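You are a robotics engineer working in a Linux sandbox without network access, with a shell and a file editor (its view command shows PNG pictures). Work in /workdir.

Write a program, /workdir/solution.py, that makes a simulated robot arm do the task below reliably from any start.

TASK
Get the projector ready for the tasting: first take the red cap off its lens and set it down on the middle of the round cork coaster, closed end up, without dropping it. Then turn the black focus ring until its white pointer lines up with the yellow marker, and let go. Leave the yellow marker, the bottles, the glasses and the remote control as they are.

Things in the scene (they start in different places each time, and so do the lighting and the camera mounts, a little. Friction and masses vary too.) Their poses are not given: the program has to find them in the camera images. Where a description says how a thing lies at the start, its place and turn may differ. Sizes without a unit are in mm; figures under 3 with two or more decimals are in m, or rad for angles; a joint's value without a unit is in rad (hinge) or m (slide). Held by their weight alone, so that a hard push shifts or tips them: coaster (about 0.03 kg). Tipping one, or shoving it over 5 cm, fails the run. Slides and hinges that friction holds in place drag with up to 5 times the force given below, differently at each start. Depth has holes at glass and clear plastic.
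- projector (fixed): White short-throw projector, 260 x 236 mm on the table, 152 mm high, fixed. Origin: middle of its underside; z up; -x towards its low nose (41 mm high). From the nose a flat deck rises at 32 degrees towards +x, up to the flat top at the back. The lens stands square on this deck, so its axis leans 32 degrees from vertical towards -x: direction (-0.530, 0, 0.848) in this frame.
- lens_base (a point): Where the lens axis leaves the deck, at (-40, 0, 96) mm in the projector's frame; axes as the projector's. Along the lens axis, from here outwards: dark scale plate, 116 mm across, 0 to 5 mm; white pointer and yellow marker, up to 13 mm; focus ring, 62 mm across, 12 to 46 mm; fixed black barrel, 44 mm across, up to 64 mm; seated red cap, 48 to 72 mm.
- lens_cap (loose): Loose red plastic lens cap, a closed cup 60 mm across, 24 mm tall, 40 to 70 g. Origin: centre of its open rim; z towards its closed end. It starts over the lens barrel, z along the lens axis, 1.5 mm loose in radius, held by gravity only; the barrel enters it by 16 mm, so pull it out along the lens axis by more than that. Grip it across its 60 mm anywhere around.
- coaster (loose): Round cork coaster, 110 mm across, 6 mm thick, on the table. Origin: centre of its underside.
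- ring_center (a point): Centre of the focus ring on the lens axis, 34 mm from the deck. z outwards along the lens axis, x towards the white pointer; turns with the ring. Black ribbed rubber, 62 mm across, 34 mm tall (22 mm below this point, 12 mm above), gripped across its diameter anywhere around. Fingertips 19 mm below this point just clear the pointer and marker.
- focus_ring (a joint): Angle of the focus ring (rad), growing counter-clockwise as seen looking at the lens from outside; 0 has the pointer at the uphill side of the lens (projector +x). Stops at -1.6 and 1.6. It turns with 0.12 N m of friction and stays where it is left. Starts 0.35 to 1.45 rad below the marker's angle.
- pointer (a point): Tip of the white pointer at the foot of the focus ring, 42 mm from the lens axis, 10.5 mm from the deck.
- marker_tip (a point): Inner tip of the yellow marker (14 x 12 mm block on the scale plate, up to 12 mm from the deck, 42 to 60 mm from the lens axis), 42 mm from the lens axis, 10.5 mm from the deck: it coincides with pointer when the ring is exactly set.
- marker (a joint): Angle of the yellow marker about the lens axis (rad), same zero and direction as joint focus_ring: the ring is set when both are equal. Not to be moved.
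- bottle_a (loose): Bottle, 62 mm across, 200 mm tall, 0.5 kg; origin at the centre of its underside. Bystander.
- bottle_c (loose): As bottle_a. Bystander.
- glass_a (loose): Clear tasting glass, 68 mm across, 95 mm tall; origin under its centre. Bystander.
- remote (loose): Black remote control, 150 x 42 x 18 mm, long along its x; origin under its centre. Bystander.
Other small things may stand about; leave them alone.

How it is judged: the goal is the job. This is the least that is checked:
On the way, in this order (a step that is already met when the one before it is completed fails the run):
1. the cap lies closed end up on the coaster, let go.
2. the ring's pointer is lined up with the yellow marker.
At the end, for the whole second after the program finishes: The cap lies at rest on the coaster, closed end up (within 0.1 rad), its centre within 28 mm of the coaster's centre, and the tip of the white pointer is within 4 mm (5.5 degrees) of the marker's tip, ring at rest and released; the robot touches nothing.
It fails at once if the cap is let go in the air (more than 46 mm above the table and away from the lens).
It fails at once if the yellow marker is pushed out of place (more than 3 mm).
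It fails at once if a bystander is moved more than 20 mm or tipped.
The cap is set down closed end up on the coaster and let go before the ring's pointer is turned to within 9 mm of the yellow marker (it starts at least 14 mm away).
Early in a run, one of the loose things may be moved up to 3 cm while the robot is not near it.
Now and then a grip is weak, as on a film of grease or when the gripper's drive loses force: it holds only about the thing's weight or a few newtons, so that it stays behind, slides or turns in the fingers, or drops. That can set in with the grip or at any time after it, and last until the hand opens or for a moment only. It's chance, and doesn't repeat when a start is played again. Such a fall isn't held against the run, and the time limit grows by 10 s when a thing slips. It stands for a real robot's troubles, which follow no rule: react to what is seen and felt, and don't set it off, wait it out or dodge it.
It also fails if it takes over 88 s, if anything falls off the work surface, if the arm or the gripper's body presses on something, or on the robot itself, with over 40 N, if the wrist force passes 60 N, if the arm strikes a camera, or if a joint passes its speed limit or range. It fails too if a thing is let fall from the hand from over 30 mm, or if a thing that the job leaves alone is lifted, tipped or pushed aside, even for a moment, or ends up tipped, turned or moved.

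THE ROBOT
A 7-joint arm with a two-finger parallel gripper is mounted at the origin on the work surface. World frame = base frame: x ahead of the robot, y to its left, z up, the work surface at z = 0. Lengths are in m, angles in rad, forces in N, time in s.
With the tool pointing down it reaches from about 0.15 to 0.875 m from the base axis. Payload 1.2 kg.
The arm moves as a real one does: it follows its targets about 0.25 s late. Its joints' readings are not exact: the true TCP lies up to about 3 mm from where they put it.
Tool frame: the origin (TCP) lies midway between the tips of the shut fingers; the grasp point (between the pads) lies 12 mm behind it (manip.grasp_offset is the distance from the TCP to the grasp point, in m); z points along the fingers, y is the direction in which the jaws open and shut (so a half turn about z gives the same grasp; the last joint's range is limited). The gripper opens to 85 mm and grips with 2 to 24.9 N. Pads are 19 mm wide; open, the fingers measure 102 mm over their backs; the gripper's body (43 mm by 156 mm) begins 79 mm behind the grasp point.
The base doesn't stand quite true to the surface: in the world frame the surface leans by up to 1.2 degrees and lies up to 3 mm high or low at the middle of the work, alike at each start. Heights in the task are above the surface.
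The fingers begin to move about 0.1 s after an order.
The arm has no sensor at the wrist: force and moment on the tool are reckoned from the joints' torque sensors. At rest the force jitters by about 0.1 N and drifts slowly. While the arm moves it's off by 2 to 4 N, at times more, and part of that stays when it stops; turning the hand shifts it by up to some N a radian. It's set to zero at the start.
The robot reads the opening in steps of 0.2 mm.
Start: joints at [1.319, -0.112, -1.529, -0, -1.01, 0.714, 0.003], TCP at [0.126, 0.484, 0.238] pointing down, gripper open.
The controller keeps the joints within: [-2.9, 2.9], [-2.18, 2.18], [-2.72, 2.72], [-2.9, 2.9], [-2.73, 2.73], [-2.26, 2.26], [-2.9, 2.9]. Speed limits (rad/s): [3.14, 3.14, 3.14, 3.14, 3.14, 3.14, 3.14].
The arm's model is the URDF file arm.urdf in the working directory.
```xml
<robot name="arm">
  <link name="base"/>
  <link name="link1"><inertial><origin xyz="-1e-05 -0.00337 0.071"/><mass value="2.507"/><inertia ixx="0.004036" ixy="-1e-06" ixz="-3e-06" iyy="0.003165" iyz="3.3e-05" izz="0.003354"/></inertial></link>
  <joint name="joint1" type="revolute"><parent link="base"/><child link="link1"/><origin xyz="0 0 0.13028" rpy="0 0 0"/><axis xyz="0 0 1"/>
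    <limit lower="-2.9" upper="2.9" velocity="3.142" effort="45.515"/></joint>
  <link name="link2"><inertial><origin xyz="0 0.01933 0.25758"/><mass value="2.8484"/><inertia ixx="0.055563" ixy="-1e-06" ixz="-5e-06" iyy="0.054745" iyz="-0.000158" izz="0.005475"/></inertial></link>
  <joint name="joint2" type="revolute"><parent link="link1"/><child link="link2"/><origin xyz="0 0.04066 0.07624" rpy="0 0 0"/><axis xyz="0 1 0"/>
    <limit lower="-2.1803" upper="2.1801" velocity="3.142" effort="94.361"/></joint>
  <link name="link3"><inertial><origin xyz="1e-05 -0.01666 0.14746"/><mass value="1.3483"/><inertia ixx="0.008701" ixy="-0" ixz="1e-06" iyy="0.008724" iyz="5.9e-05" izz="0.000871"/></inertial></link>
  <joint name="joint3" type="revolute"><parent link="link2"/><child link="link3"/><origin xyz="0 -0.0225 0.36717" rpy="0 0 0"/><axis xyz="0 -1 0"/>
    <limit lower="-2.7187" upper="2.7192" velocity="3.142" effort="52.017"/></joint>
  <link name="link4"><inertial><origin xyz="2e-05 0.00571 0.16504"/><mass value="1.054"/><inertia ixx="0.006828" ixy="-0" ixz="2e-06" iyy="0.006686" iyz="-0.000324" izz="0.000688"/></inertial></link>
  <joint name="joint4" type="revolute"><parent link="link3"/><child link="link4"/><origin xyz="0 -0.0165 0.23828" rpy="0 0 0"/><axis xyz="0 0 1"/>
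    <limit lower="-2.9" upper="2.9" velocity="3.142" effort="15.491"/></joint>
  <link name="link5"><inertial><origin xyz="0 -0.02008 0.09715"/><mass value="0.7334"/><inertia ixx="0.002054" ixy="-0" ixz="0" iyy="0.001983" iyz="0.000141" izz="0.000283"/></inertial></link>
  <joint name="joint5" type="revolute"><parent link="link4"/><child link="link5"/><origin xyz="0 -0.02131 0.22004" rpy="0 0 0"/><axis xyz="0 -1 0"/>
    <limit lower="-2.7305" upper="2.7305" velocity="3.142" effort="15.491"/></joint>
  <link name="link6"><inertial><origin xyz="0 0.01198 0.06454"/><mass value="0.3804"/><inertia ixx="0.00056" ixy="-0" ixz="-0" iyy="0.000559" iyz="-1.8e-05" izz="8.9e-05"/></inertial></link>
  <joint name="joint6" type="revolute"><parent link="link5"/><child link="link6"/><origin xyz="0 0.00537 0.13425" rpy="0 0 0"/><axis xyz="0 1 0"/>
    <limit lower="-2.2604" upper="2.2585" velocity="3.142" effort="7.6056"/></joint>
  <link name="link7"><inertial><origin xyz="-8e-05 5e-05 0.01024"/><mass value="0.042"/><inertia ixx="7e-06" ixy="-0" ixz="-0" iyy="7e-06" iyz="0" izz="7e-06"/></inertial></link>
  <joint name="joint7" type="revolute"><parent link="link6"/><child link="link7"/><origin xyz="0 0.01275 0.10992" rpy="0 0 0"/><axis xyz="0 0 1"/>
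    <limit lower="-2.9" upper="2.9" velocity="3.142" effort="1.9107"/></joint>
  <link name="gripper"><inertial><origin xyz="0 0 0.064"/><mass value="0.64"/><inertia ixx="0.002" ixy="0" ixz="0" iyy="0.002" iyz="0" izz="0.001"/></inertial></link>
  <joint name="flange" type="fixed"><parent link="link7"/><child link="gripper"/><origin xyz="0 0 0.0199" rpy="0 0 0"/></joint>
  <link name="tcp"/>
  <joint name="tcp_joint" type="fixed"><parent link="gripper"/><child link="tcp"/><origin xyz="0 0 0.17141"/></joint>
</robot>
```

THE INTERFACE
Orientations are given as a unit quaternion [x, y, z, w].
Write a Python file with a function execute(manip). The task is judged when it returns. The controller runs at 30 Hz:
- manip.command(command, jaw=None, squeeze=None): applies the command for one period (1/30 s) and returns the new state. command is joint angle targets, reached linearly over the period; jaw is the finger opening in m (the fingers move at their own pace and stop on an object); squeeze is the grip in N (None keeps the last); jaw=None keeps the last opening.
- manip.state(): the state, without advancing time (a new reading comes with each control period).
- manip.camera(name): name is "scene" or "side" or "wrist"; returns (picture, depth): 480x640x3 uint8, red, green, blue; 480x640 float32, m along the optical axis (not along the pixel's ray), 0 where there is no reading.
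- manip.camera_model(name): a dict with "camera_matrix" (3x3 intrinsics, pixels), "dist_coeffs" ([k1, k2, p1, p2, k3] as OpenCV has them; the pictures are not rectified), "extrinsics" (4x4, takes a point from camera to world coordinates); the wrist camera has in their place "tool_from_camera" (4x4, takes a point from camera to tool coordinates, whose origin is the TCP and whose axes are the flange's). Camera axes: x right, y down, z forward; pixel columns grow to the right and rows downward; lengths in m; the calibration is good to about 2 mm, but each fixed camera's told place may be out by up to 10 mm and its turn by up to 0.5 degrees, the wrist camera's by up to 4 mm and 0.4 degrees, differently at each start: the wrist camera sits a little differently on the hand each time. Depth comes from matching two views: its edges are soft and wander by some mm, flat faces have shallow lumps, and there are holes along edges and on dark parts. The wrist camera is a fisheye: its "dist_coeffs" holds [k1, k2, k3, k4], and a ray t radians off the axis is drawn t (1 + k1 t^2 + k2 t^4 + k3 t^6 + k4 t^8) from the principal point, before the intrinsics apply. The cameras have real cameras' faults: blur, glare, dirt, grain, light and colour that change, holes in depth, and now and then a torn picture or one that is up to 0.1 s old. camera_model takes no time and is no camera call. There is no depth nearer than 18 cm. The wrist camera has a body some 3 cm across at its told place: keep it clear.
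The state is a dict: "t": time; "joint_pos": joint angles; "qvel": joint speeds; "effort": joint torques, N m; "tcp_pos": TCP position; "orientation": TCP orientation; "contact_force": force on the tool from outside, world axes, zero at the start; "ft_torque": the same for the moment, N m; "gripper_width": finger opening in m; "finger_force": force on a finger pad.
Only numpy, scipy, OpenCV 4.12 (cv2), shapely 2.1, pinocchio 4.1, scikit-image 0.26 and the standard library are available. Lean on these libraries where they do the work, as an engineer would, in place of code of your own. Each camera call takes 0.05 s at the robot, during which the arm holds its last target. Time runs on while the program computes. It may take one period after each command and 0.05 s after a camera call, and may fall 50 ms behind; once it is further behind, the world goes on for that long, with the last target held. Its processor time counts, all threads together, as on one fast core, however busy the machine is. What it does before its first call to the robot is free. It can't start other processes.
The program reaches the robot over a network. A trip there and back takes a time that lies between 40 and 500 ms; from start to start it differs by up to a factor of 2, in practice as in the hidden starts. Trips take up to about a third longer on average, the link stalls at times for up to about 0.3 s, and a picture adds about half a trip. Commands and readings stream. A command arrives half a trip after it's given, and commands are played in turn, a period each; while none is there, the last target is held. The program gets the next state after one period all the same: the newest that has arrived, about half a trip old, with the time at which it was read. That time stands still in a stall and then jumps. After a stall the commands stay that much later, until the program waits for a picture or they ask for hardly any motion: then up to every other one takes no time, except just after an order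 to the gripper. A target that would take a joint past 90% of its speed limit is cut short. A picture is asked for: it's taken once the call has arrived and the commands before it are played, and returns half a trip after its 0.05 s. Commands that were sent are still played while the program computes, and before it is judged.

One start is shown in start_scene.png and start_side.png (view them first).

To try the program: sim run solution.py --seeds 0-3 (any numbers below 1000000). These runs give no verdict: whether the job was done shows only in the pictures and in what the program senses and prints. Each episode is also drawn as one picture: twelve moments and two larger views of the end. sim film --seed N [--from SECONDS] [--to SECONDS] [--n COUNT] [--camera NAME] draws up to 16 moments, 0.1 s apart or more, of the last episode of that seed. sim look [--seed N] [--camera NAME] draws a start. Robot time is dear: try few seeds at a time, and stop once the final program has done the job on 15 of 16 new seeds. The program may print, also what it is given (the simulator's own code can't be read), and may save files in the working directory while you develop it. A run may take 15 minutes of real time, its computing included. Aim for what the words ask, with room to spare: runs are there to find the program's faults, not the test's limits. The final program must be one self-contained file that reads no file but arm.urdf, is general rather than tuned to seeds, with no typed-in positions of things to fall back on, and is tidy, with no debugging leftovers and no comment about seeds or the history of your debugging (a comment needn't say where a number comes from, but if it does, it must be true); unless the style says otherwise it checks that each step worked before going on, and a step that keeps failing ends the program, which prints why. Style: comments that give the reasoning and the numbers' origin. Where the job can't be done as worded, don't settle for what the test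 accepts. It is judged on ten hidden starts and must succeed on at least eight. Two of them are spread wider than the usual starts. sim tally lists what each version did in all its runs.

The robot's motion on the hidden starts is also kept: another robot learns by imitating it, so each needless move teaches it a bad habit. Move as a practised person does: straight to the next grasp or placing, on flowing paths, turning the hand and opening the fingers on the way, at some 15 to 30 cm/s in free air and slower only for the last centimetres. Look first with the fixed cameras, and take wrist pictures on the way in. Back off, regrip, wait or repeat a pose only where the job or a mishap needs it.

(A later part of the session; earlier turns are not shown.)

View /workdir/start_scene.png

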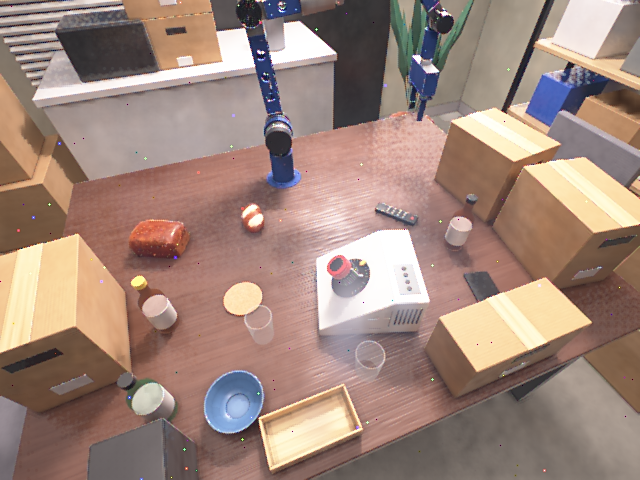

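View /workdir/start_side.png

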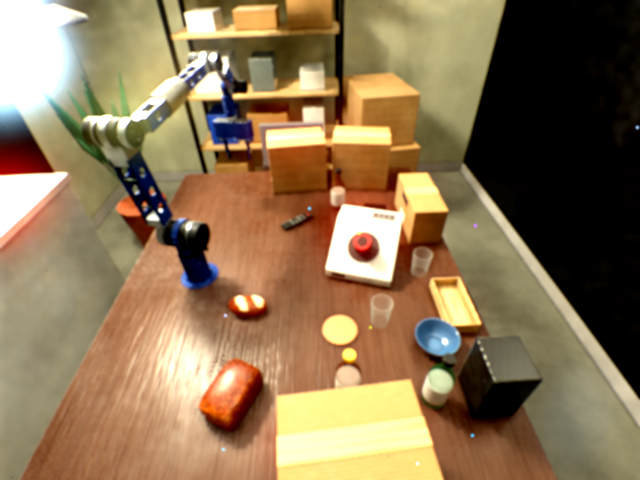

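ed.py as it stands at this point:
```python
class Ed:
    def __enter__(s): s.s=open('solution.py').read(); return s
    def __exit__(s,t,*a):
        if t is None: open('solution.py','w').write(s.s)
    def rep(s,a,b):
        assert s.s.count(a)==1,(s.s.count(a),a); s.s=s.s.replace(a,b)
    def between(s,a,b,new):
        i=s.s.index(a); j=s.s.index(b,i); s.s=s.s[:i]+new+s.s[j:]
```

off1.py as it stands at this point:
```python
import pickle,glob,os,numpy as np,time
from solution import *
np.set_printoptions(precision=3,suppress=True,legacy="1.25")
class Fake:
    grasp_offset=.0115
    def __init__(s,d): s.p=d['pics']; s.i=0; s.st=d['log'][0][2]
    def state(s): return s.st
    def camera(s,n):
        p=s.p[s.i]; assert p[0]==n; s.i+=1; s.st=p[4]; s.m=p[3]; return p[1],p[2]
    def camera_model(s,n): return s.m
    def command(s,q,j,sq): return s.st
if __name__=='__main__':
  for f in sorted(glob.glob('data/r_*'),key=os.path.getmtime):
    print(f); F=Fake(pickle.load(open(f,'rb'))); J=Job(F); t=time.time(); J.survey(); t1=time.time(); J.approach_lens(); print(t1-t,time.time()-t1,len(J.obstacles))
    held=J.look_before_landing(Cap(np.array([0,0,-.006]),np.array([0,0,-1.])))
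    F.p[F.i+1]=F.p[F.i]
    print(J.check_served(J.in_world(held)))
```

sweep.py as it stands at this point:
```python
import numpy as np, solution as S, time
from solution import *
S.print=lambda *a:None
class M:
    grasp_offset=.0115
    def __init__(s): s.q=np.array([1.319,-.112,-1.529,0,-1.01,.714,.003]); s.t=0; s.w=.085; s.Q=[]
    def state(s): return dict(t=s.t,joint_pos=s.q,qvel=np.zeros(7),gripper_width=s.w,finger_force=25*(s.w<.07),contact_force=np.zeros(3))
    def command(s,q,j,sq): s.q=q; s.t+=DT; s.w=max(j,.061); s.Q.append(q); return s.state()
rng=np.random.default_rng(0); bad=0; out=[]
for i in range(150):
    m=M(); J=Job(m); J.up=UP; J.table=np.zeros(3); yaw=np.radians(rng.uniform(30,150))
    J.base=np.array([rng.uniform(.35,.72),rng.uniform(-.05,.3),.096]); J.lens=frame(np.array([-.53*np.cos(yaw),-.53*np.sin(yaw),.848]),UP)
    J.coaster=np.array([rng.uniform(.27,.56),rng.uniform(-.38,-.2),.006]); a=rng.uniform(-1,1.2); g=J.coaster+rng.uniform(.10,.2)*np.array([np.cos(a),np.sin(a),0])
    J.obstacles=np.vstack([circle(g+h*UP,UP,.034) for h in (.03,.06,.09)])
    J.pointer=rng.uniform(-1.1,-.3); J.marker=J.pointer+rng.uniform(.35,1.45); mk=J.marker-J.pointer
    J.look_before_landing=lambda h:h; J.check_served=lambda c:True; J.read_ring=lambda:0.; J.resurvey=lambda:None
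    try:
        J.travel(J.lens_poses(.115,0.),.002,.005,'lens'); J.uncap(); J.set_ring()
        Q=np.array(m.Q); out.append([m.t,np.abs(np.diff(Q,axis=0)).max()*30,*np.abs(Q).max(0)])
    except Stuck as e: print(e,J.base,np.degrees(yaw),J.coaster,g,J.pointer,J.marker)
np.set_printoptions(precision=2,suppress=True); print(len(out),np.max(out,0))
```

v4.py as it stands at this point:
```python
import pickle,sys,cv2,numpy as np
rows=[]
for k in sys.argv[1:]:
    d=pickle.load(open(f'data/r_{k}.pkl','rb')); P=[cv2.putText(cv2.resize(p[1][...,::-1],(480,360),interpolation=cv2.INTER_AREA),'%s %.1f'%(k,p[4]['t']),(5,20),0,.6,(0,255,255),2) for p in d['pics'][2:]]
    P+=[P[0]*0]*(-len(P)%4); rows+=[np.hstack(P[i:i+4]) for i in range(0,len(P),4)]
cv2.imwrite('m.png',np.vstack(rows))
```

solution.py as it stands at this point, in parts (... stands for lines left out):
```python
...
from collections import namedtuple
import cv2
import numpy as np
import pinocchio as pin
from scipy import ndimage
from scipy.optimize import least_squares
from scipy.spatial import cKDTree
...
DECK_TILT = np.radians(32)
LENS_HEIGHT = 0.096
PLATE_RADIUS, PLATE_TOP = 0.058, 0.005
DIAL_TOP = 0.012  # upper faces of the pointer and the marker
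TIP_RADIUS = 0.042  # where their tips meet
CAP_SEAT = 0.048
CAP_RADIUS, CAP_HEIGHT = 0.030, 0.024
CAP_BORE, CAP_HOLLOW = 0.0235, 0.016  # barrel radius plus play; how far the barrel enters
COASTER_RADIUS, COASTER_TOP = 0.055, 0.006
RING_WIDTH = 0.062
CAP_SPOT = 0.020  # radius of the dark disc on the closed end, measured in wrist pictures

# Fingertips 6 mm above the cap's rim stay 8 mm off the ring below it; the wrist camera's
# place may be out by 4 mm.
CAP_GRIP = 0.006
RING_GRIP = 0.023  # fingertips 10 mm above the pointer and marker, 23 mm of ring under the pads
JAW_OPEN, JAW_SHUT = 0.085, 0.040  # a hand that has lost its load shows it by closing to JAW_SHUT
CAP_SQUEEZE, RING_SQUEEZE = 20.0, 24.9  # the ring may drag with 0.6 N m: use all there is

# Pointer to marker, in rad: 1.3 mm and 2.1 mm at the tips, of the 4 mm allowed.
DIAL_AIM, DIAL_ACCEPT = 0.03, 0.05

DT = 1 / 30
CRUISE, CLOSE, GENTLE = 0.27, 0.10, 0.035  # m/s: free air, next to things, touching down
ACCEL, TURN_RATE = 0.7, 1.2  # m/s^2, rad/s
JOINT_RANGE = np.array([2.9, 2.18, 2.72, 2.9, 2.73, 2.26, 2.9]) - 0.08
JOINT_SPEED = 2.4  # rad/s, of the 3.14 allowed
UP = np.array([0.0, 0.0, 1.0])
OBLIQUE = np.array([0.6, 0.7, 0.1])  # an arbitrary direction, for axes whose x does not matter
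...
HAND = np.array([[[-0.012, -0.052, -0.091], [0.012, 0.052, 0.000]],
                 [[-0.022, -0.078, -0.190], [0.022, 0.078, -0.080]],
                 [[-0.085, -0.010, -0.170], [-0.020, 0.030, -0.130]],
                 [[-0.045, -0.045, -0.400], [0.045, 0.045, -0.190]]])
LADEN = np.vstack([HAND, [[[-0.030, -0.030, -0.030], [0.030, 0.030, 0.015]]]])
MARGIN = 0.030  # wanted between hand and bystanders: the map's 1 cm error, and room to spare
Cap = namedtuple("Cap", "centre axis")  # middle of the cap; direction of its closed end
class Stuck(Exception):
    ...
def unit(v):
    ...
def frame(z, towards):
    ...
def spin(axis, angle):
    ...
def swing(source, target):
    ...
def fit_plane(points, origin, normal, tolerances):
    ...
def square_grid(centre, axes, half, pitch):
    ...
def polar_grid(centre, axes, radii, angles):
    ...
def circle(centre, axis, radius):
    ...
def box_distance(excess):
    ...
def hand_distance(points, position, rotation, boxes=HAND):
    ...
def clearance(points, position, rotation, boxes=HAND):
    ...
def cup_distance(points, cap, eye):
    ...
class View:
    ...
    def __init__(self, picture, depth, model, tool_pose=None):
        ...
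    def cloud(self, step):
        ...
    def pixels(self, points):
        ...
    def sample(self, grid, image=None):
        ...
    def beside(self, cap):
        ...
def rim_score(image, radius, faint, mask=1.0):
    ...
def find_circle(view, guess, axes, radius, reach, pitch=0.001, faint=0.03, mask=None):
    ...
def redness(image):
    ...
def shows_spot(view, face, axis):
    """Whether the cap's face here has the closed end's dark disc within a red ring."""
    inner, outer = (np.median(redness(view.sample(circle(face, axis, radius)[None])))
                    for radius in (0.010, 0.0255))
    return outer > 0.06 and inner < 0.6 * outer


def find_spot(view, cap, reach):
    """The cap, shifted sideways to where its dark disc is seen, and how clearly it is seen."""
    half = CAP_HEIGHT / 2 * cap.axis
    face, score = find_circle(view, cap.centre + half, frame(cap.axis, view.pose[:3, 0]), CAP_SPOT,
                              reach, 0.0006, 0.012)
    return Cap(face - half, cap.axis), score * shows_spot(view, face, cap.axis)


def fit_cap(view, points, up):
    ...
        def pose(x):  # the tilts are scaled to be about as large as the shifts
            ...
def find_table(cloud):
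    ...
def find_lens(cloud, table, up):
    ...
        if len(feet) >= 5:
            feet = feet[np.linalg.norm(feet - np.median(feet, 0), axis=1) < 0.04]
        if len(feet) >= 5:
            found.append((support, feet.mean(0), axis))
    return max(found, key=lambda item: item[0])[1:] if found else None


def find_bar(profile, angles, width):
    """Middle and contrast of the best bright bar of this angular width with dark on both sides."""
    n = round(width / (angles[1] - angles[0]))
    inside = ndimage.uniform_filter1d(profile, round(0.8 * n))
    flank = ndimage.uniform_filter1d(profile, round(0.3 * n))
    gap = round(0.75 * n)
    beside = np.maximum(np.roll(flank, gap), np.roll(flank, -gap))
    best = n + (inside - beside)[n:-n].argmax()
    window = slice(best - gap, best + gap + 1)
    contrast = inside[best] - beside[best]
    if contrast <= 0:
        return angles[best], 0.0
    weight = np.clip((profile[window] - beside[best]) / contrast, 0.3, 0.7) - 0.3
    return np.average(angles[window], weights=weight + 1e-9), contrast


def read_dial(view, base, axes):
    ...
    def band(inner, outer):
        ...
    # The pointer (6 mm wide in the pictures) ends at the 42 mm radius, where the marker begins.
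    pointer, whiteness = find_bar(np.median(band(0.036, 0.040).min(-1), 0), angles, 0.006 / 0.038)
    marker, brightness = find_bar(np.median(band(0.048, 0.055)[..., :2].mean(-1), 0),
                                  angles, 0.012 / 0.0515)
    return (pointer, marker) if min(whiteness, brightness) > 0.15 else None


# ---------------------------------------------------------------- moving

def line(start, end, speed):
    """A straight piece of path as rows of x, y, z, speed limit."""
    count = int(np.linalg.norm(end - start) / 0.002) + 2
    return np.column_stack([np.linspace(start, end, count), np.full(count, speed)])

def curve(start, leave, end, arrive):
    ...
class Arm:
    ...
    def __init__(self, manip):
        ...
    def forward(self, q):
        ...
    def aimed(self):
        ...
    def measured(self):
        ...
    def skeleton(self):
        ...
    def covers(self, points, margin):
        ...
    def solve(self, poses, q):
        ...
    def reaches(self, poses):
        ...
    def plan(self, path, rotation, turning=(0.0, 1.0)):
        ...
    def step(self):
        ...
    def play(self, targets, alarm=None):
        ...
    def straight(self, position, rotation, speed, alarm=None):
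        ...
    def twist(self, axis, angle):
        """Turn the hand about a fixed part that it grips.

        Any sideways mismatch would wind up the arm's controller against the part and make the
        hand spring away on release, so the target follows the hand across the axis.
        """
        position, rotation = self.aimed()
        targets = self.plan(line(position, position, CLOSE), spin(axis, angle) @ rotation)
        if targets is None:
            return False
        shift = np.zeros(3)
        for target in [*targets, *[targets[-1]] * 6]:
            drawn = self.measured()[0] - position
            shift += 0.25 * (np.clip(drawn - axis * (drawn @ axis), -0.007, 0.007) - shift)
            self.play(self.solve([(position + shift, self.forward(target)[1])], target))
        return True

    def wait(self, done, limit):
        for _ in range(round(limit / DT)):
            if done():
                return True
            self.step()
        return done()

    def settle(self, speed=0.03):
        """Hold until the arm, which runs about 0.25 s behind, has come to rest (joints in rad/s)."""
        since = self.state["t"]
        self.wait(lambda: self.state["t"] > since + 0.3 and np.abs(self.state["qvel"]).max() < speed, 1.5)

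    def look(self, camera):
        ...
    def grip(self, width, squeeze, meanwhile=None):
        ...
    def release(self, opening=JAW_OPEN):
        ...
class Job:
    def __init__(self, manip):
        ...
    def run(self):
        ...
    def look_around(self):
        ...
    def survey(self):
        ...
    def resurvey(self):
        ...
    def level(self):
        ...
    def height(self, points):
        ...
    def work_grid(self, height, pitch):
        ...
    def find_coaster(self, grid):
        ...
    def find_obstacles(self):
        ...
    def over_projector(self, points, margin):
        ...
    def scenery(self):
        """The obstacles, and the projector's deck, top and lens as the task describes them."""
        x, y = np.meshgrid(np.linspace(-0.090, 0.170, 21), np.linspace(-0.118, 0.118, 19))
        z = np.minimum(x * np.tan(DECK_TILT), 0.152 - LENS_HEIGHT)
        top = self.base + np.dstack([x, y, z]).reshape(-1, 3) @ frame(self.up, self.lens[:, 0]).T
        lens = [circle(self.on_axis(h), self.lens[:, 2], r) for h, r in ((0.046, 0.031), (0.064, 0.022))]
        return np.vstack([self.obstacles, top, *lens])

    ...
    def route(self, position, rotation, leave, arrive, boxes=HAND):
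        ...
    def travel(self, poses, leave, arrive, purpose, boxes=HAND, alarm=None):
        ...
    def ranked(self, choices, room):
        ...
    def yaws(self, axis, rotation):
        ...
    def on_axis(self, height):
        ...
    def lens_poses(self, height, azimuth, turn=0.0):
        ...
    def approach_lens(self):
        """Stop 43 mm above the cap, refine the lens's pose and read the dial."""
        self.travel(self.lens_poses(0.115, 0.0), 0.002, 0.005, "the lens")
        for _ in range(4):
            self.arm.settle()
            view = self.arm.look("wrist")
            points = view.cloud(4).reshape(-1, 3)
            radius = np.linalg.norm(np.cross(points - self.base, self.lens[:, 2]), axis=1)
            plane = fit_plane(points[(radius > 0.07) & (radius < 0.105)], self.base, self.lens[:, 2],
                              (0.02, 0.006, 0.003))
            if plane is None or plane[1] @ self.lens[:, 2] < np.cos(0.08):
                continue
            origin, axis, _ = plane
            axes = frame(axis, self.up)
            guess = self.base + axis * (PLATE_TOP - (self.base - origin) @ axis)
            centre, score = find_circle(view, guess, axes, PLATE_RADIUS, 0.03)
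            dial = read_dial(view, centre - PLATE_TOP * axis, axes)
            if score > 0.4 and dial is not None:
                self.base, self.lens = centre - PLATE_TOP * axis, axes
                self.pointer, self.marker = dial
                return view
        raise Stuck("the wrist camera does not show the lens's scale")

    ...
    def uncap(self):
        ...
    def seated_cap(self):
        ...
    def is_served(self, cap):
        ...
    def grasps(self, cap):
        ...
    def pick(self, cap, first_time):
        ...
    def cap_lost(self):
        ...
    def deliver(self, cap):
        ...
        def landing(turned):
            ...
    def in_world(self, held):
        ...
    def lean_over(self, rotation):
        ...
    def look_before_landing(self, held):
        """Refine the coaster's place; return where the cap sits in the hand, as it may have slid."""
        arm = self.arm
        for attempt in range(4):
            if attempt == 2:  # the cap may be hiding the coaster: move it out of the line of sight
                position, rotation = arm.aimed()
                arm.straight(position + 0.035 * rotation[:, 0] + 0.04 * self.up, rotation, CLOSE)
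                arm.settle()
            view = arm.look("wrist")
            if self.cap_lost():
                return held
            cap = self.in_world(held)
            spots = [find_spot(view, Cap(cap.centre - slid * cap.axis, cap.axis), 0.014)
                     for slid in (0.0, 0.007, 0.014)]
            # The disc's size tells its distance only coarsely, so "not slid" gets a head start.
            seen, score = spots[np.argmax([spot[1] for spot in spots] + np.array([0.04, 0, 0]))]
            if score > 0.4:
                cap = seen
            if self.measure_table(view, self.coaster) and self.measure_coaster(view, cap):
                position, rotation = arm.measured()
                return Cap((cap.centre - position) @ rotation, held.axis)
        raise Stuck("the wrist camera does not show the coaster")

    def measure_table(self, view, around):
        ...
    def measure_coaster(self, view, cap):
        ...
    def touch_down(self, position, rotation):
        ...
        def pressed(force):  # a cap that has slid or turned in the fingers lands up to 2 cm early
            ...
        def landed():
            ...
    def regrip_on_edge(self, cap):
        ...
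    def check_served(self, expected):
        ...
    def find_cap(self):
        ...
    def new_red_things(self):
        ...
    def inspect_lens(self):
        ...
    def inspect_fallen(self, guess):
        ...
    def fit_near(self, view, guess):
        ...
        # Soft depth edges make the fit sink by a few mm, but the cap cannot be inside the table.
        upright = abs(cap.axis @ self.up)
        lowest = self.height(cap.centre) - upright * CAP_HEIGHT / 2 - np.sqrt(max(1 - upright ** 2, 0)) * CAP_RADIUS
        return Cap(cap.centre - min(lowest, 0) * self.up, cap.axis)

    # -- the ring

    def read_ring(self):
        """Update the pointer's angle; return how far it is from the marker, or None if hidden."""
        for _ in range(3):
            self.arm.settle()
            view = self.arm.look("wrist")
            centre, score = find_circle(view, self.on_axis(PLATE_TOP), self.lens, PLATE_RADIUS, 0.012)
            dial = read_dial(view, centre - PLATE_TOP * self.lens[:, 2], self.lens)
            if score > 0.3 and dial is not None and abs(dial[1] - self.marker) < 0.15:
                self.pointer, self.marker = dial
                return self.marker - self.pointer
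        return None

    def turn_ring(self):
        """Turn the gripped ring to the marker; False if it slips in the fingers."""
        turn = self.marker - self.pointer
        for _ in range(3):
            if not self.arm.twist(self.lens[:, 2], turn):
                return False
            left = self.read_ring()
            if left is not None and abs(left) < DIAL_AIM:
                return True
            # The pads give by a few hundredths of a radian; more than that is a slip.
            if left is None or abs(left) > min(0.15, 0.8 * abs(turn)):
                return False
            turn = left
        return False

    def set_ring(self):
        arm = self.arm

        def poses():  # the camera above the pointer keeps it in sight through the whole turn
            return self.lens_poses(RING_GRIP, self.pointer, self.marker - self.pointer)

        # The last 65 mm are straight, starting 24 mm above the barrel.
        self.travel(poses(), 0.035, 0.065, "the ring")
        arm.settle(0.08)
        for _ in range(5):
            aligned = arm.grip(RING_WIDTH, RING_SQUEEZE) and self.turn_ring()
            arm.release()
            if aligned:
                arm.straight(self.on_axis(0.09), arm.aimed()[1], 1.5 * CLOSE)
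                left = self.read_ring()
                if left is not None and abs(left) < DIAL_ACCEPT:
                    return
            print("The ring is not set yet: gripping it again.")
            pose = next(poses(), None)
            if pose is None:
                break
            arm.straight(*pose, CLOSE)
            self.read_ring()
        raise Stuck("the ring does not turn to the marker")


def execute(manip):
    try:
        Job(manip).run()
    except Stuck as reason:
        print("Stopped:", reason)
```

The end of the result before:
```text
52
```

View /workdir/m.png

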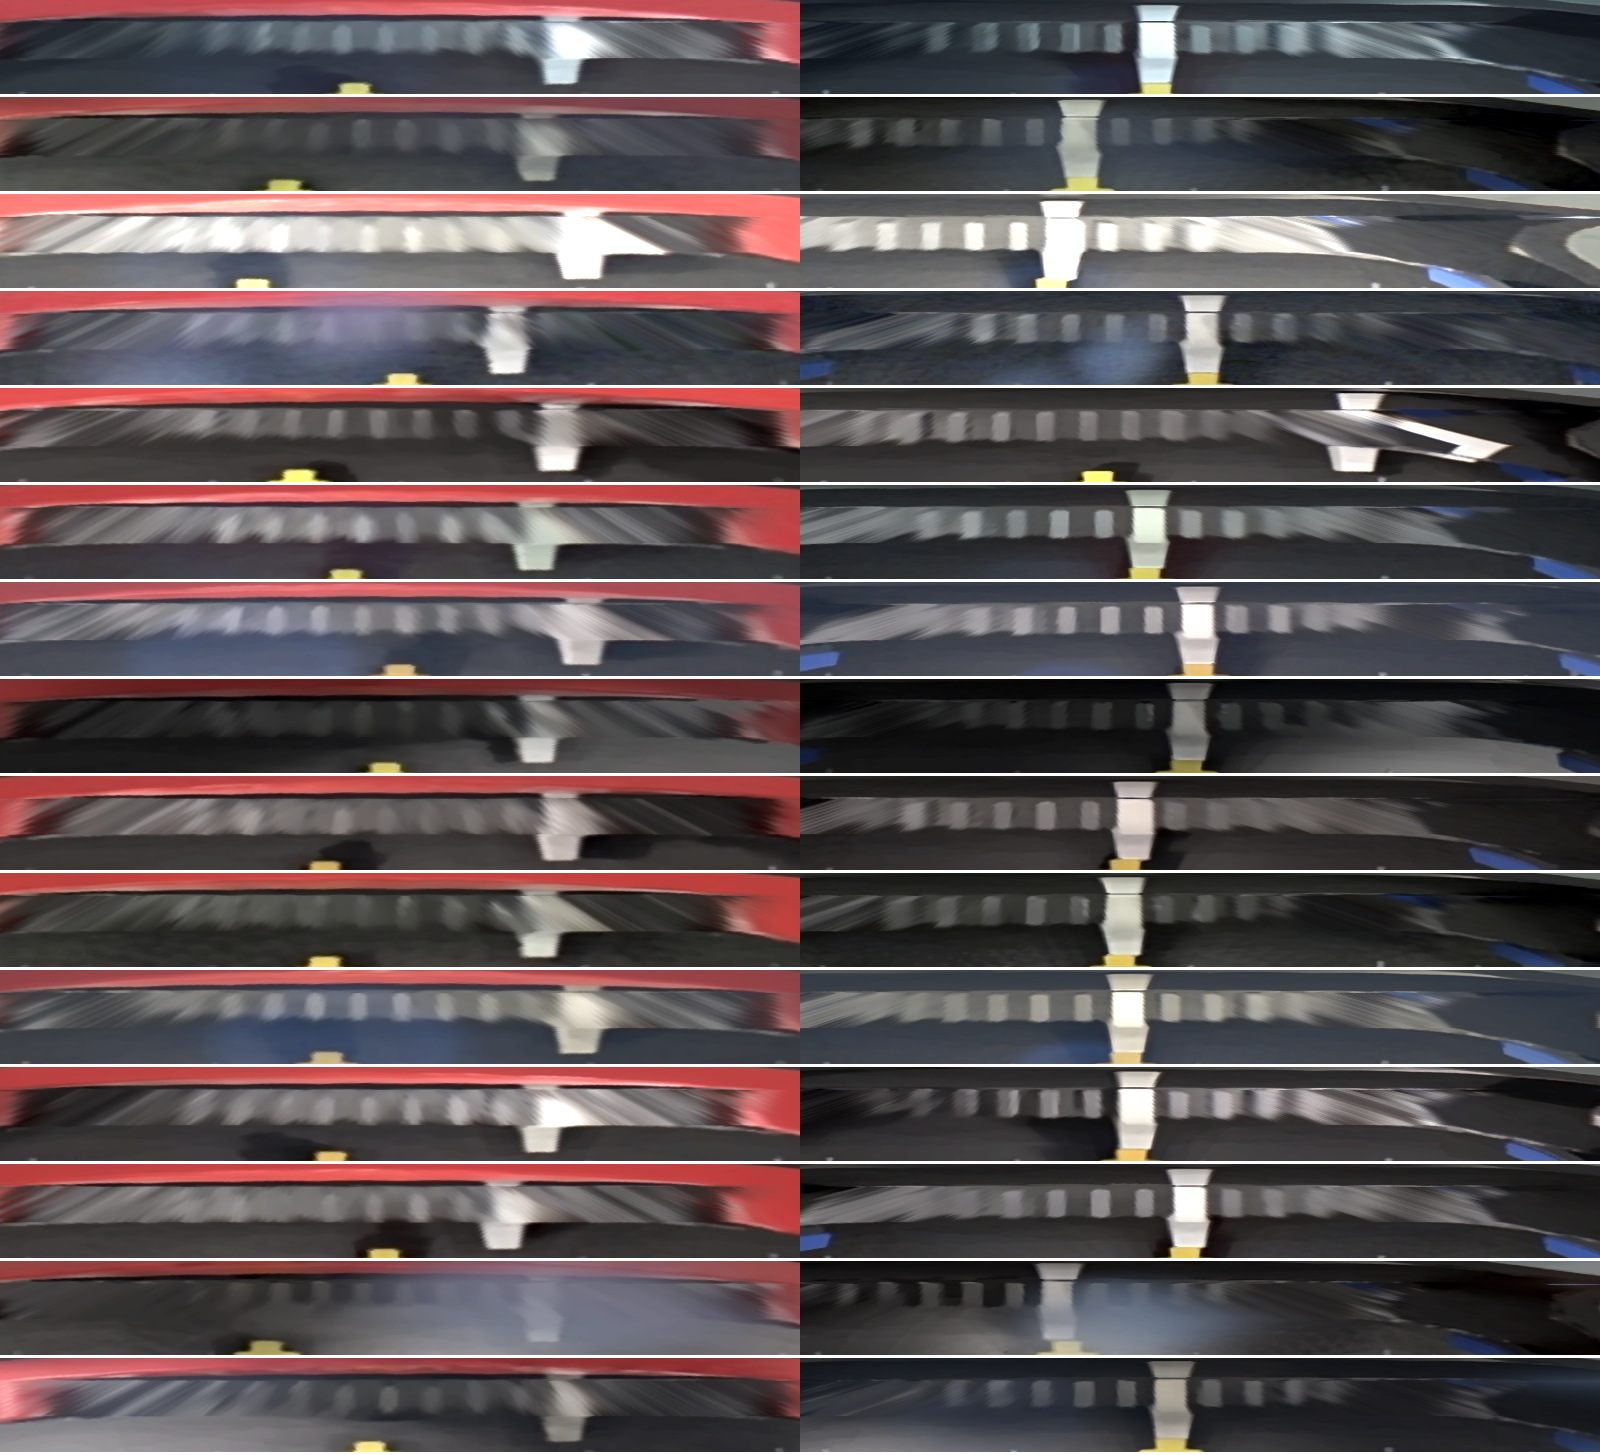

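```bash
cd /workdir; cp solution.py sol_v2.py; python3 - <<'E'
from ed import Ed
with Ed() as e:
    e.between('def find_bar(','# ---------------------------------------------------------------- moving','''class Band:
    """Brightness along an arc about the lens axis, searched for a bright bar of known width.

    A bar is a sharp rise and, one width on, a sharp fall. Haze, sheen and smudges are too smooth
    to imitate that or to pull it aside.
    """

    def __init__(self, view, centre, axes, radii, width):
        grid = polar_grid(centre, axes, np.linspace(*radii, 10), DIAL_ANGLES)
        profile = np.median(np.log(view.sample(grid)[..., :2].mean(-1) + 15), 0)
        per_mm = 0.001 / np.mean(radii) / (DIAL_ANGLES[1] - DIAL_ANGLES[0])
        sigma = 0.5 * per_mm
        self.step = ndimage.gaussian_filter1d(profile, sigma, order=1) * sigma * np.sqrt(2 * np.pi)
        self.half, self.slack = round(500 * width * per_mm), round(0.8 * per_mm)
        rise, fall = (ndimage.maximum_filter1d(sign * self.step, 2 * self.slack + 1) for sign in (1, -1))
        self.contrast = np.maximum(np.minimum(np.roll(rise, self.half), np.roll(fall, -self.half)), 0)
        self.contrast[np.abs(DIAL_ANGLES) > 1.7] = 0  # the ring's stops are at 1.6

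    def middle(self, index):
        """Angle midway between the two edges of the bar found at this index."""
        edges = []
        for sign in (1, -1):
            window = index - sign * self.half + np.arange(-2 * self.slack, 2 * self.slack + 1)
            edges.append(DIAL_ANGLES[window[np.argmax(sign * self.step[window])]])
        return np.mean(edges)


def clear_peak(contrast):
    """Index of the highest contrast if it stands well above all others, else None."""
    best = ndimage.uniform_filter1d(contrast, 9).argmax()
    rival = contrast[np.abs(DIAL_ANGLES - DIAL_ANGLES[best]) > 0.25].max()
    return best if contrast[best] > max(0.04, 1.5 * rival) else None


def read_dial(view, base, axes):
    """Angles of the pointer and the marker about the lens axis; None if either is unclear."""
    dial = base + DIAL_TOP * axes[:, 2]
    # Widths as measured in wrist pictures. The pointer's white line runs on over the ring's top,
    # where it shows once the cap is off; it helps when the tip is hazy.
    tip = Band(view, dial, axes, (0.036, 0.040), 0.006)
    top = Band(view, base + RING_TOP * axes[:, 2], axes, (0.025, 0.029), 0.0045)
    block = Band(view, dial, axes, (0.048, 0.055), 0.012)
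    pointer, marker = clear_peak(tip.contrast + top.contrast), clear_peak(block.contrast)
    if pointer is None or marker is None:
        return None
    return (tip if tip.contrast[pointer] > 0.06 else top).middle(pointer), block.middle(marker)


''')
    e.rep('RING_WIDTH = 0.062','RING_WIDTH, RING_TOP = 0.062, 0.046')
    e.rep('DIAL_AIM, DIAL_ACCEPT = 0.03, 0.05\n','DIAL_AIM, DIAL_ACCEPT = 0.035, 0.05\nDIAL_ANGLES = np.arange(-2.0, 2.0, 0.004)  # where the scale is sampled\n')
    e.rep('1.3 mm and 2.1 mm','1.5 mm and 2.1 mm')
    e.rep('((0.046, 0.031), (0.064, 0.022))','((RING_TOP, 0.031), (0.064, 0.022))')
    e.between('    inner, outer = (np.median(redness','def find_spot','''    disc, ring = (view.sample(circle(face, axis, radius)[None]) for radius in (0.010, 0.0255))
    inner, outer = np.median(redness(disc)), np.median(redness(ring))
    # A highlight can bleach the glossy ring, which then is far brighter than the disc.
    return outer > 0.06 and inner < 0.6 * outer or inner < 0.15 and np.median(disc) < 0.7 * np.median(ring)


''')
    e.between('''        for target in [*targets, *[targets[-1]] * 6]:''','    def wait(self','''        # A stiff ring yields only once the controller has built up its torque, so the last
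        # target is held until the hand is really there, for 1.5 s at most.
        for index, target in enumerate([*targets, *[targets[-1]] * 45]):
            reached, facing = self.measured()
            wanted = self.forward(target)[1]
            if index >= len(targets) and abs(pin.log3(wanted @ facing.T) @ axis) < 0.015:
                break
            drawn = reached - position
            shift += 0.25 * (np.clip(drawn - axis * (drawn @ axis), -0.007, 0.007) - shift)
            self.play(self.solve([(position + shift, wanted)], target))
        return True

''')
    e.rep('''        since = self.state["t"]
        self.wait(lambda: self.state["t"] > since + 0.3 and''','''        since = self.state["t"]
        self.wait(lambda: self.state["t"] >= since + least and''')
    e.rep('def settle(self, speed=0.03):','def settle(self, speed=0.03, least=0.3):')
    e.rep('''            dial = read_dial(view, centre - PLATE_TOP * axis, axes)
            if score > 0.4 and dial is not None:
                self.base, self.lens = centre - PLATE_TOP * axis, axes
                self.pointer, self.marker = dial
''','''            if score > 0.4:
                self.base, self.lens = centre - PLATE_TOP * axis, axes
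                self.pointer, self.marker = read_dial(view, self.base, axes) or (None, None)
''')
    e.rep('''refine the lens's pose and read the dial."""''','''refine the lens's pose and, if it is legible, read the dial."""''')
    e.between('    def read_ring','        """Update the pointer','    def read_ring(self, least_wait=0.3):\n')
    e.rep('''            self.arm.settle()
            view = self.arm.look("wrist")
            centre, score''','''            self.arm.settle(least=least_wait)
            view = self.arm.look("wrist")
            centre, score''')
    e.rep('dial is not None and abs(dial[1] - self.marker) < 0.15:','dial is not None and (self.marker is None or abs(dial[1] - self.marker) < 0.15):')
    e.rep('''            left = self.read_ring()
            if left is not None and abs(left) < DIAL_AIM:
                return True''','''            left = self.read_ring(least_wait=0.1)
            if left is not None and abs(left) < DIAL_AIM:
                return True''')
    e.between('    def set_ring(self):','def execute','''    def ring_poses(self, aside=0.0):
        """With the camera above the pointer, it stays in sight through the whole turn."""
        if self.pointer is None:
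            return self.lens_poses(RING_GRIP, aside)
        return self.lens_poses(RING_GRIP, self.pointer + aside, self.marker - self.pointer)

    def set_ring(self):
        arm = self.arm
        # The last 65 mm are straight, starting 24 mm above the barrel.
        self.travel(self.ring_poses(), 0.035, 0.065, "the ring")
        arm.settle(0.08)
        left = self.read_ring() if self.pointer is None else self.marker - self.pointer
        for attempt in range(6):
            if left is None:  # never turn blind: a smudge on the camera moves aside with the hand
                aside = 0.4 * (-1) ** attempt
            else:
                aside = 0.0
                aligned = abs(left) < DIAL_AIM or arm.grip(RING_WIDTH, RING_SQUEEZE) and self.turn_ring()
                arm.release()
                if aligned:
                    arm.straight(self.on_axis(0.09), arm.aimed()[1], 1.5 * CLOSE)
                    left = self.read_ring()
                    if left is not None and abs(left) < DIAL_ACCEPT:
                        return
            print("The ring is not seen to be set yet: trying again.")
            pose = next(self.ring_poses(aside), None)
            if pose is not None:
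                arm.straight(*pose, CLOSE)
            left = self.read_ring()
        raise Stuck("the ring does not turn to the marker, or the scale cannot be read")


''')
E
cat > t2.py <<'E'
import pickle,numpy as np,cv2,copy,solution as S,sol_v2 as O
np.set_printoptions(precision=3,suppress=True)
st=pickle.load(open('dials.pkl','rb')); rng=np.random.default_rng(0); E=[];R={'new':[],'old':[]}
for f,v,b,L,cap in st:
    o=O.read_dial(v,b,L); n=S.read_dial(v,b,L)
    if n is None: print('none',f,cap,o); continue
    E.append(np.array(n)-o)
    for k in range(10):
        w=copy.copy(v); a=n[k%2]; r=(.038,.05)[k%2]; u=v.pixels(b+.012*L[:,2]+r*(np.cos(a)*L[:,0]+np.sin(a)*L[:,1]))+rng.normal(0,12,2)
        y,x=np.mgrid[:480,:640]; g=(rng.uniform(.5,.92)*np.exp(-((x-u[0])**2+(y-u[1])**2)/2/rng.uniform(18,50)**2))[...,None]
        w.picture=cv2.medianBlur(np.clip(v.picture*(1-g)+g*np.array([.85,.9,1.1])*rng.uniform(40,150)+rng.normal(0,3,v.picture.shape),0,255).astype(np.uint8),3)
        for nm,M in (('new',S),('old',O)):
            m=M.read_dial(w,b,L); R[nm].append(np.nan if m is None else abs((m[1]-m[0])-(n[1]-n[0])))
print('vs old',np.mean(E,0),np.abs(E).max(0))
for nm,r in R.items(): r=np.array(r); print(nm,len(r),'unread',np.isnan(r).sum(),'>.02',(r>.02).sum(),'>.04',(r>.04).sum(),'>.1',(r>.1).sum())
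E
python3 t2.py; python3 sweep.py
```

```text
none data/r_1088248.pkl True (np.float64(-0.7218073506308664), np.float64(0.589887786122686))
none data/r_1088248.pkl False (np.float64(0.5592397675237327), np.float64(0.5968124800429883))
none data/r_1091059.pkl False (np.float64(-0.6289214935380337), np.float64(0.4076430483458711))
none data/r_1110275.pkl False (np.float64(0.04492565665074193), np.float64(0.06405772266056757))
none data/r_1115516.pkl False (np.float64(0.5649941597353154), np.float64(0.5311591917109594))
none data/r_1115516.pkl False (np.float64(0.5580613278895911), np.float64(0.5247859500349504))
none data/r_1115516.pkl False (np.float64(0.55716025298651), np.float64(0.524875396110202))
none data/r_1115516.pkl False (np.float64(0.5327385626779334), np.float64(0.5273644335211319))
vs old [-0.    -0.001] [0.004 0.005]
new 440 unread 282 >.02 5 >.04 5 >.1 4
old 440 unread 26 >.02 31 >.04 31 >.1 31
Traceback (most recent call last):
  File "/workdir/sweep.py", line 18, in <module>
    J.travel(J.lens_poses(.115,0.),.002,.005,'lens'); J.uncap(); J.set_ring()
                                                                 ~~~~~~~~~~^^
  File "/workdir/solution.py", line 1126, in set_ring
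    aligned = abs(left) < DIAL_AIM or arm.grip(RING_WIDTH, RING_SQUEEZE) and self.turn_ring()
                                                                             ~~~~~~~~~~~~~~^^
  File "/workdir/solution.py", line 1100, in turn_ring
    left = self.read_ring(least_wait=0.1)
TypeError: <lambda>() got an unexpected keyword argument 'least_wait'
```

```bash
cd /workdir; sed -i 's/J.read_ring=lambda:0./J.read_ring=lambda **k:0./' sweep.py; cat > t3.py <<'E'
import pickle,numpy as np,solution as S,sol_v2 as O
from solution import *
st=pickle.load(open('dials.pkl','rb'))
for f,v,b,L,cap in st[::2]+st[-8:]:
    o=O.read_dial(v,b,L); e=(v.pose[:3,3]-b)@L; az=np.arctan2(e[1],e[0]); d=b+.012*L[:,2]; s=''
    for nm,B,a in (('tip',Band(v,d,L,(.036,.04),.006),o[0]),('top',Band(v,b+.046*L[:,2],L,(.025,.029),.0045),o[0]),('blk',Band(v,d,L,(.048,.055),.012),o[1])):
        near=np.abs(DIAL_ANGLES-a)<.25; r=B.contrast*~near; j=r.argmax(); ins=np.abs(DIAL_ANGLES-az)<1.2
        s+=' | %s %.2f (%.3f) riv %.2f@%.1f in %.2f'%(nm,B.contrast[np.abs(DIAL_ANGLES-a).argmin()],B.middle(np.abs(DIAL_ANGLES-a).argmin())-a,r[j],DIAL_ANGLES[j]-az,r[ins].max())
    print(f[7:14],int(cap),'%.1f'%(o[0]-az),s)
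E
python3 t3.py
```

```text
1080711 1 -0.7  | tip 0.83 (0.001) riv 0.03@-0.4 in 0.03 | top 0.06 (-0.001) riv 0.11@-0.1 in 0.11 | blk 0.86 (0.001) riv 0.41@0.7 in 0.41
1080711 0 -0.2  | tip 1.11 (0.000) riv 0.07@-1.8 in 0.03 | top 1.09 (-0.004) riv 0.03@0.0 in 0.03 | blk 0.94 (0.001) riv 0.57@0.6 in 0.57
1081946 0 -0.2  | tip 0.75 (0.000) riv 0.11@-1.8 in 0.03 | top 0.92 (0.000) riv 0.04@-1.8 in 0.03 | blk 0.80 (0.000) riv 0.44@-0.9 in 0.44
1088248 1 -0.9  | tip 0.83 (-0.002) riv 0.02@-0.3 in 0.02 | top 0.04 (-0.006) riv 0.04@0.8 in 0.04 | blk 0.50 (-0.002) riv 0.39@-1.0 in 0.39
1088248 0 -0.2  | tip 0.99 (0.002) riv 0.21@-1.7 in 0.02 | top 0.95 (-0.002) riv 0.02@-1.1 in 0.02 | blk 0.68 (-0.002) riv 0.41@-1.1 in 0.41
1090713 1 -0.5  | tip 0.89 (-0.001) riv 0.04@0.2 in 0.04 | top 0.19 (0.001) riv 0.04@1.0 in 0.04 | blk 0.84 (-0.001) riv 0.41@-0.9 in 0.41
1090713 0 -0.2  | tip 1.00 (-0.001) riv 0.09@-1.8 in 0.08 | top 1.01 (-0.003) riv 0.06@1.3 in 0.06 | blk 0.90 (-0.000) riv 0.53@-1.0 in 0.53
1091059 0 -1.2  | tip 1.05 (-0.003) riv 0.05@-1.6 in 0.03 | top 1.16 (-0.027) riv 0.02@1.0 in 0.02 | blk 1.16 (-0.003) riv 0.56@0.7 in 0.56
1091059 0 -0.1  | tip 1.32 (0.000) riv 0.04@-1.9 in 0.02 | top 1.23 (0.002) riv 0.02@-0.6 in 0.02 | blk 1.14 (-0.005) riv 0.58@0.7 in 0.58
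1092043 1 -0.7  | tip 0.97 (-0.001) riv 0.03@-1.0 in 0.03 | top 0.07 (-0.011) riv 0.04@0.6 in 0.04 | blk 0.62 (-0.001) riv 0.39@-1.0 in 0.39
1092043 0 -0.2  | tip 1.11 (-0.001) riv 0.08@-1.8 in 0.02 | top 1.01 (-0.003) riv 0.03@-1.6 in 0.02 | blk 0.89 (-0.000) riv 0.49@0.9 in 0.49
1092842 0 -0.2  | tip 0.92 (0.001) riv 0.13@-1.7 in 0.02 | top 0.87 (0.003) riv 0.01@0.8 in 0.01 | blk 0.81 (-0.000) riv 0.45@-1.0 in 0.45
1093881 1 -0.7  | tip 0.78 (0.003) riv 0.04@-0.3 in 0.04 | top 0.06 (-0.007) riv 0.04@-0.2 in 0.04 | blk 0.83 (0.002) riv 0.22@0.3 in 0.22
1093881 0 -0.2  | tip 0.88 (0.004) riv 0.04@0.1 in 0.04 | top 1.11 (-0.004) riv 0.03@1.1 in 0.03 | blk 0.79 (0.003) riv 0.26@0.2 in 0.26
1096215 0 -0.2  | tip 1.16 (-0.001) riv 0.11@-1.6 in 0.02 | top 1.22 (-0.005) riv 0.02@0.3 in 0.02 | blk 0.92 (-0.001) riv 0.50@-1.1 in 0.50
1096215 0 -0.2  | tip 0.92 (-0.001) riv 0.03@-2.0 in 0.02 | top 1.12 (-0.001) riv 0.02@0.8 in 0.02 | blk 0.80 (-0.003) riv 0.35@-1.3 in 0.33
1103708 0 -0.2  | tip 1.46 (-0.001) riv 0.06@1.1 in 0.06 | top 1.21 (0.005) riv 0.03@1.0 in 0.03 | blk 1.07 (-0.001) riv 0.59@0.8 in 0.59
1105958 1 -0.8  | tip 0.78 (-0.000) riv 0.02@0.6 in 0.02 | top 0.03 (-0.002) riv 0.08@-0.1 in 0.08 | blk 0.54 (0.000) riv 0.31@-0.9 in 0.31
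1105958 0 -0.2  | tip 1.01 (-0.002) riv 0.04@-1.8 in 0.03 | top 0.90 (-0.004) riv 0.01@0.5 in 0.01 | blk 0.70 (0.000) riv 0.40@0.9 in 0.40
1106510 0 -0.2  | tip 1.18 (0.000) riv 0.23@-1.7 in 0.01 | top 1.19 (-0.006) riv 0.03@0.6 in 0.03 | blk 1.02 (0.004) riv 0.59@0.9 in 0.59
1110275 1 -0.6  | tip 1.02 (-0.000) riv 0.08@-0.3 in 0.08 | top 0.03 (0.012) riv 0.02@-0.3 in 0.02 | blk 0.55 (-0.003) riv 0.35@-1.0 in 0.35
1110275 0 -0.2  | tip 1.31 (-0.001) riv 0.03@-1.5 in 0.02 | top 1.09 (-0.003) riv 0.02@-0.8 in 0.02 | blk 0.60 (-0.003) riv 0.40@-1.1 in 0.40
1115516 0 -0.1  | tip 0.15 (0.003) riv 0.07@0.2 in 0.07 | top 1.06 (0.001) riv 0.08@0.3 in 0.08 | blk 0.36 (0.001) riv 0.26@-1.5 in 0.26
1115516 0 -0.2  | tip 0.12 (0.001) riv 0.05@0.1 in 0.05 | top 1.11 (-0.003) riv 0.05@-1.9 in 0.03 | blk 0.40 (0.001) riv 0.29@-1.6 in 0.27
1115516 0 -0.2  | tip 0.27 (0.004) riv 0.02@-1.7 in 0.02 | top 0.27 (0.002) riv 0.04@0.4 in 0.04 | blk 0.45 (0.001) riv 0.21@0.7 in 0.21
1123126 0 -0.2  | tip 1.09 (-0.000) riv 0.13@-1.8 in 0.06 | top 0.96 (-0.000) riv 0.02@-0.6 in 0.02 | blk 0.94 (-0.001) riv 0.42@-1.1 in 0.42
1115516 0 -0.1  | tip 0.15 (0.003) riv 0.07@0.2 in 0.07 | top 1.06 (0.001) riv 0.08@0.3 in 0.08 | blk 0.36 (0.001) riv 0.26@-1.5 in 0.26
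1115516 0 -0.1  | tip 0.14 (0.004) riv 0.07@0.2 in 0.07 | top 1.11 (-0.004) riv 0.06@0.2 in 0.06 | blk 0.39 (0.001) riv 0.29@-1.3 in 0.28
1115516 0 -0.2  | tip 0.12 (0.001) riv 0.05@0.1 in 0.05 | top 1.11 (-0.003) riv 0.05@-1.9 in 0.03 | blk 0.40 (0.001) riv 0.29@-1.6 in 0.27
1115516 0 -0.1  | tip 0.14 (0.001) riv 0.07@-1.3 in 0.07 | top 1.08 (-0.003) riv 0.05@-0.7 in 0.05 | blk 0.34 (-0.001) riv 0.29@-1.5 in 0.28
1115516 0 -0.2  | tip 0.27 (0.004) riv 0.02@-1.7 in 0.02 | top 0.27 (0.002) riv 0.04@0.4 in 0.04 | blk 0.45 (0.001) riv 0.21@0.7 in 0.21
1123126 1 -0.6  | tip 0.74 (0.001) riv 0.02@-1.3 in 0.01 | top 0.15 (0.001) riv 0.04@-1.0 in 0.04 | blk 0.72 (-0.002) riv 0.30@-0.8 in 0.30
1123126 0 -0.2  | tip 1.09 (-0.000) riv 0.13@-1.8 in 0.06 | top 0.96 (-0.000) riv 0.02@-0.6 in 0.02 | blk 0.94 (-0.001) riv 0.42@-1.1 in 0.42
1123126 0 -0.2  | tip 1.11 (-0.000) riv 0.04@-0.6 in 0.04 | top 0.97 (-0.000) riv 0.03@0.6 in 0.03 | blk 0.97 (-0.002) riv 0.39@-0.6 in 0.39
```

```bash
cd /workdir; python3 - <<'E'
from ed import Ed
with Ed() as e:
    e.rep('''        sigma = 0.5 * per_mm
''','''        profile = ndimage.grey_opening(profile, 2 * round(1.4 * per_mm) + 1)  # erases the scale's thin ticks
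        sigma = 0.5 * per_mm
''')
    e.rep('''        self.contrast[np.abs(DIAL_ANGLES) > 1.7] = 0  # the ring's stops are at 1.6
''','''        # The ring's stops are at 1.6 rad, and the lens hides the half that faces away from the camera.
        eye = (view.pose[:3, 3] - centre) @ axes
        hidden = np.abs(DIAL_ANGLES - np.arctan2(eye[1], eye[0])) > 1.65
        self.contrast[hidden | (np.abs(DIAL_ANGLES) > 1.65)] = 0
''')
E
python3 t2.py; python3 sweep.py; python3 - <<'E' 2>&1 | grep -v "^$"
from off1 import *
import solution as S
# spot check on all recorded pictures with the cap in view after release / upside down
for k,ts in ((1115516,(9.05,11.37)),(1088248,(11.09,)),(1092842,(11.11,)),(1093881,(29.2,29.46))):
    F=Fake(pickle.load(open(f'data/r_{k}.pkl','rb'))); J=Job(F); J.survey()
    for t in ts:
        F.i=int(np.argmin([abs(p[4]['t']-t) for p in F.p])); v=J.arm.look('wrist'); p,R=J.arm.measured()
        print(k,t,find_spot(v,Cap(p+.006*J.up,J.up),.02)[1])
E
```

```text
vs old [-0.    -0.001] [0.004 0.014]
new 520 unread 1 >.02 3 >.04 2 >.1 1
old 520 unread 68 >.02 45 >.04 45 >.1 45
150 [19.13  2.23  1.32  1.15  2.44  0.57  1.27  1.83  2.82]
1115516 9.05 0.9914770126342773
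1115516 11.37 0.990911602973938
1088248 11.09 0.8054015636444092
1092842 11.11 0.9224680662155151
1093881 29.2 0.0
1093881 29.46 0.0
```

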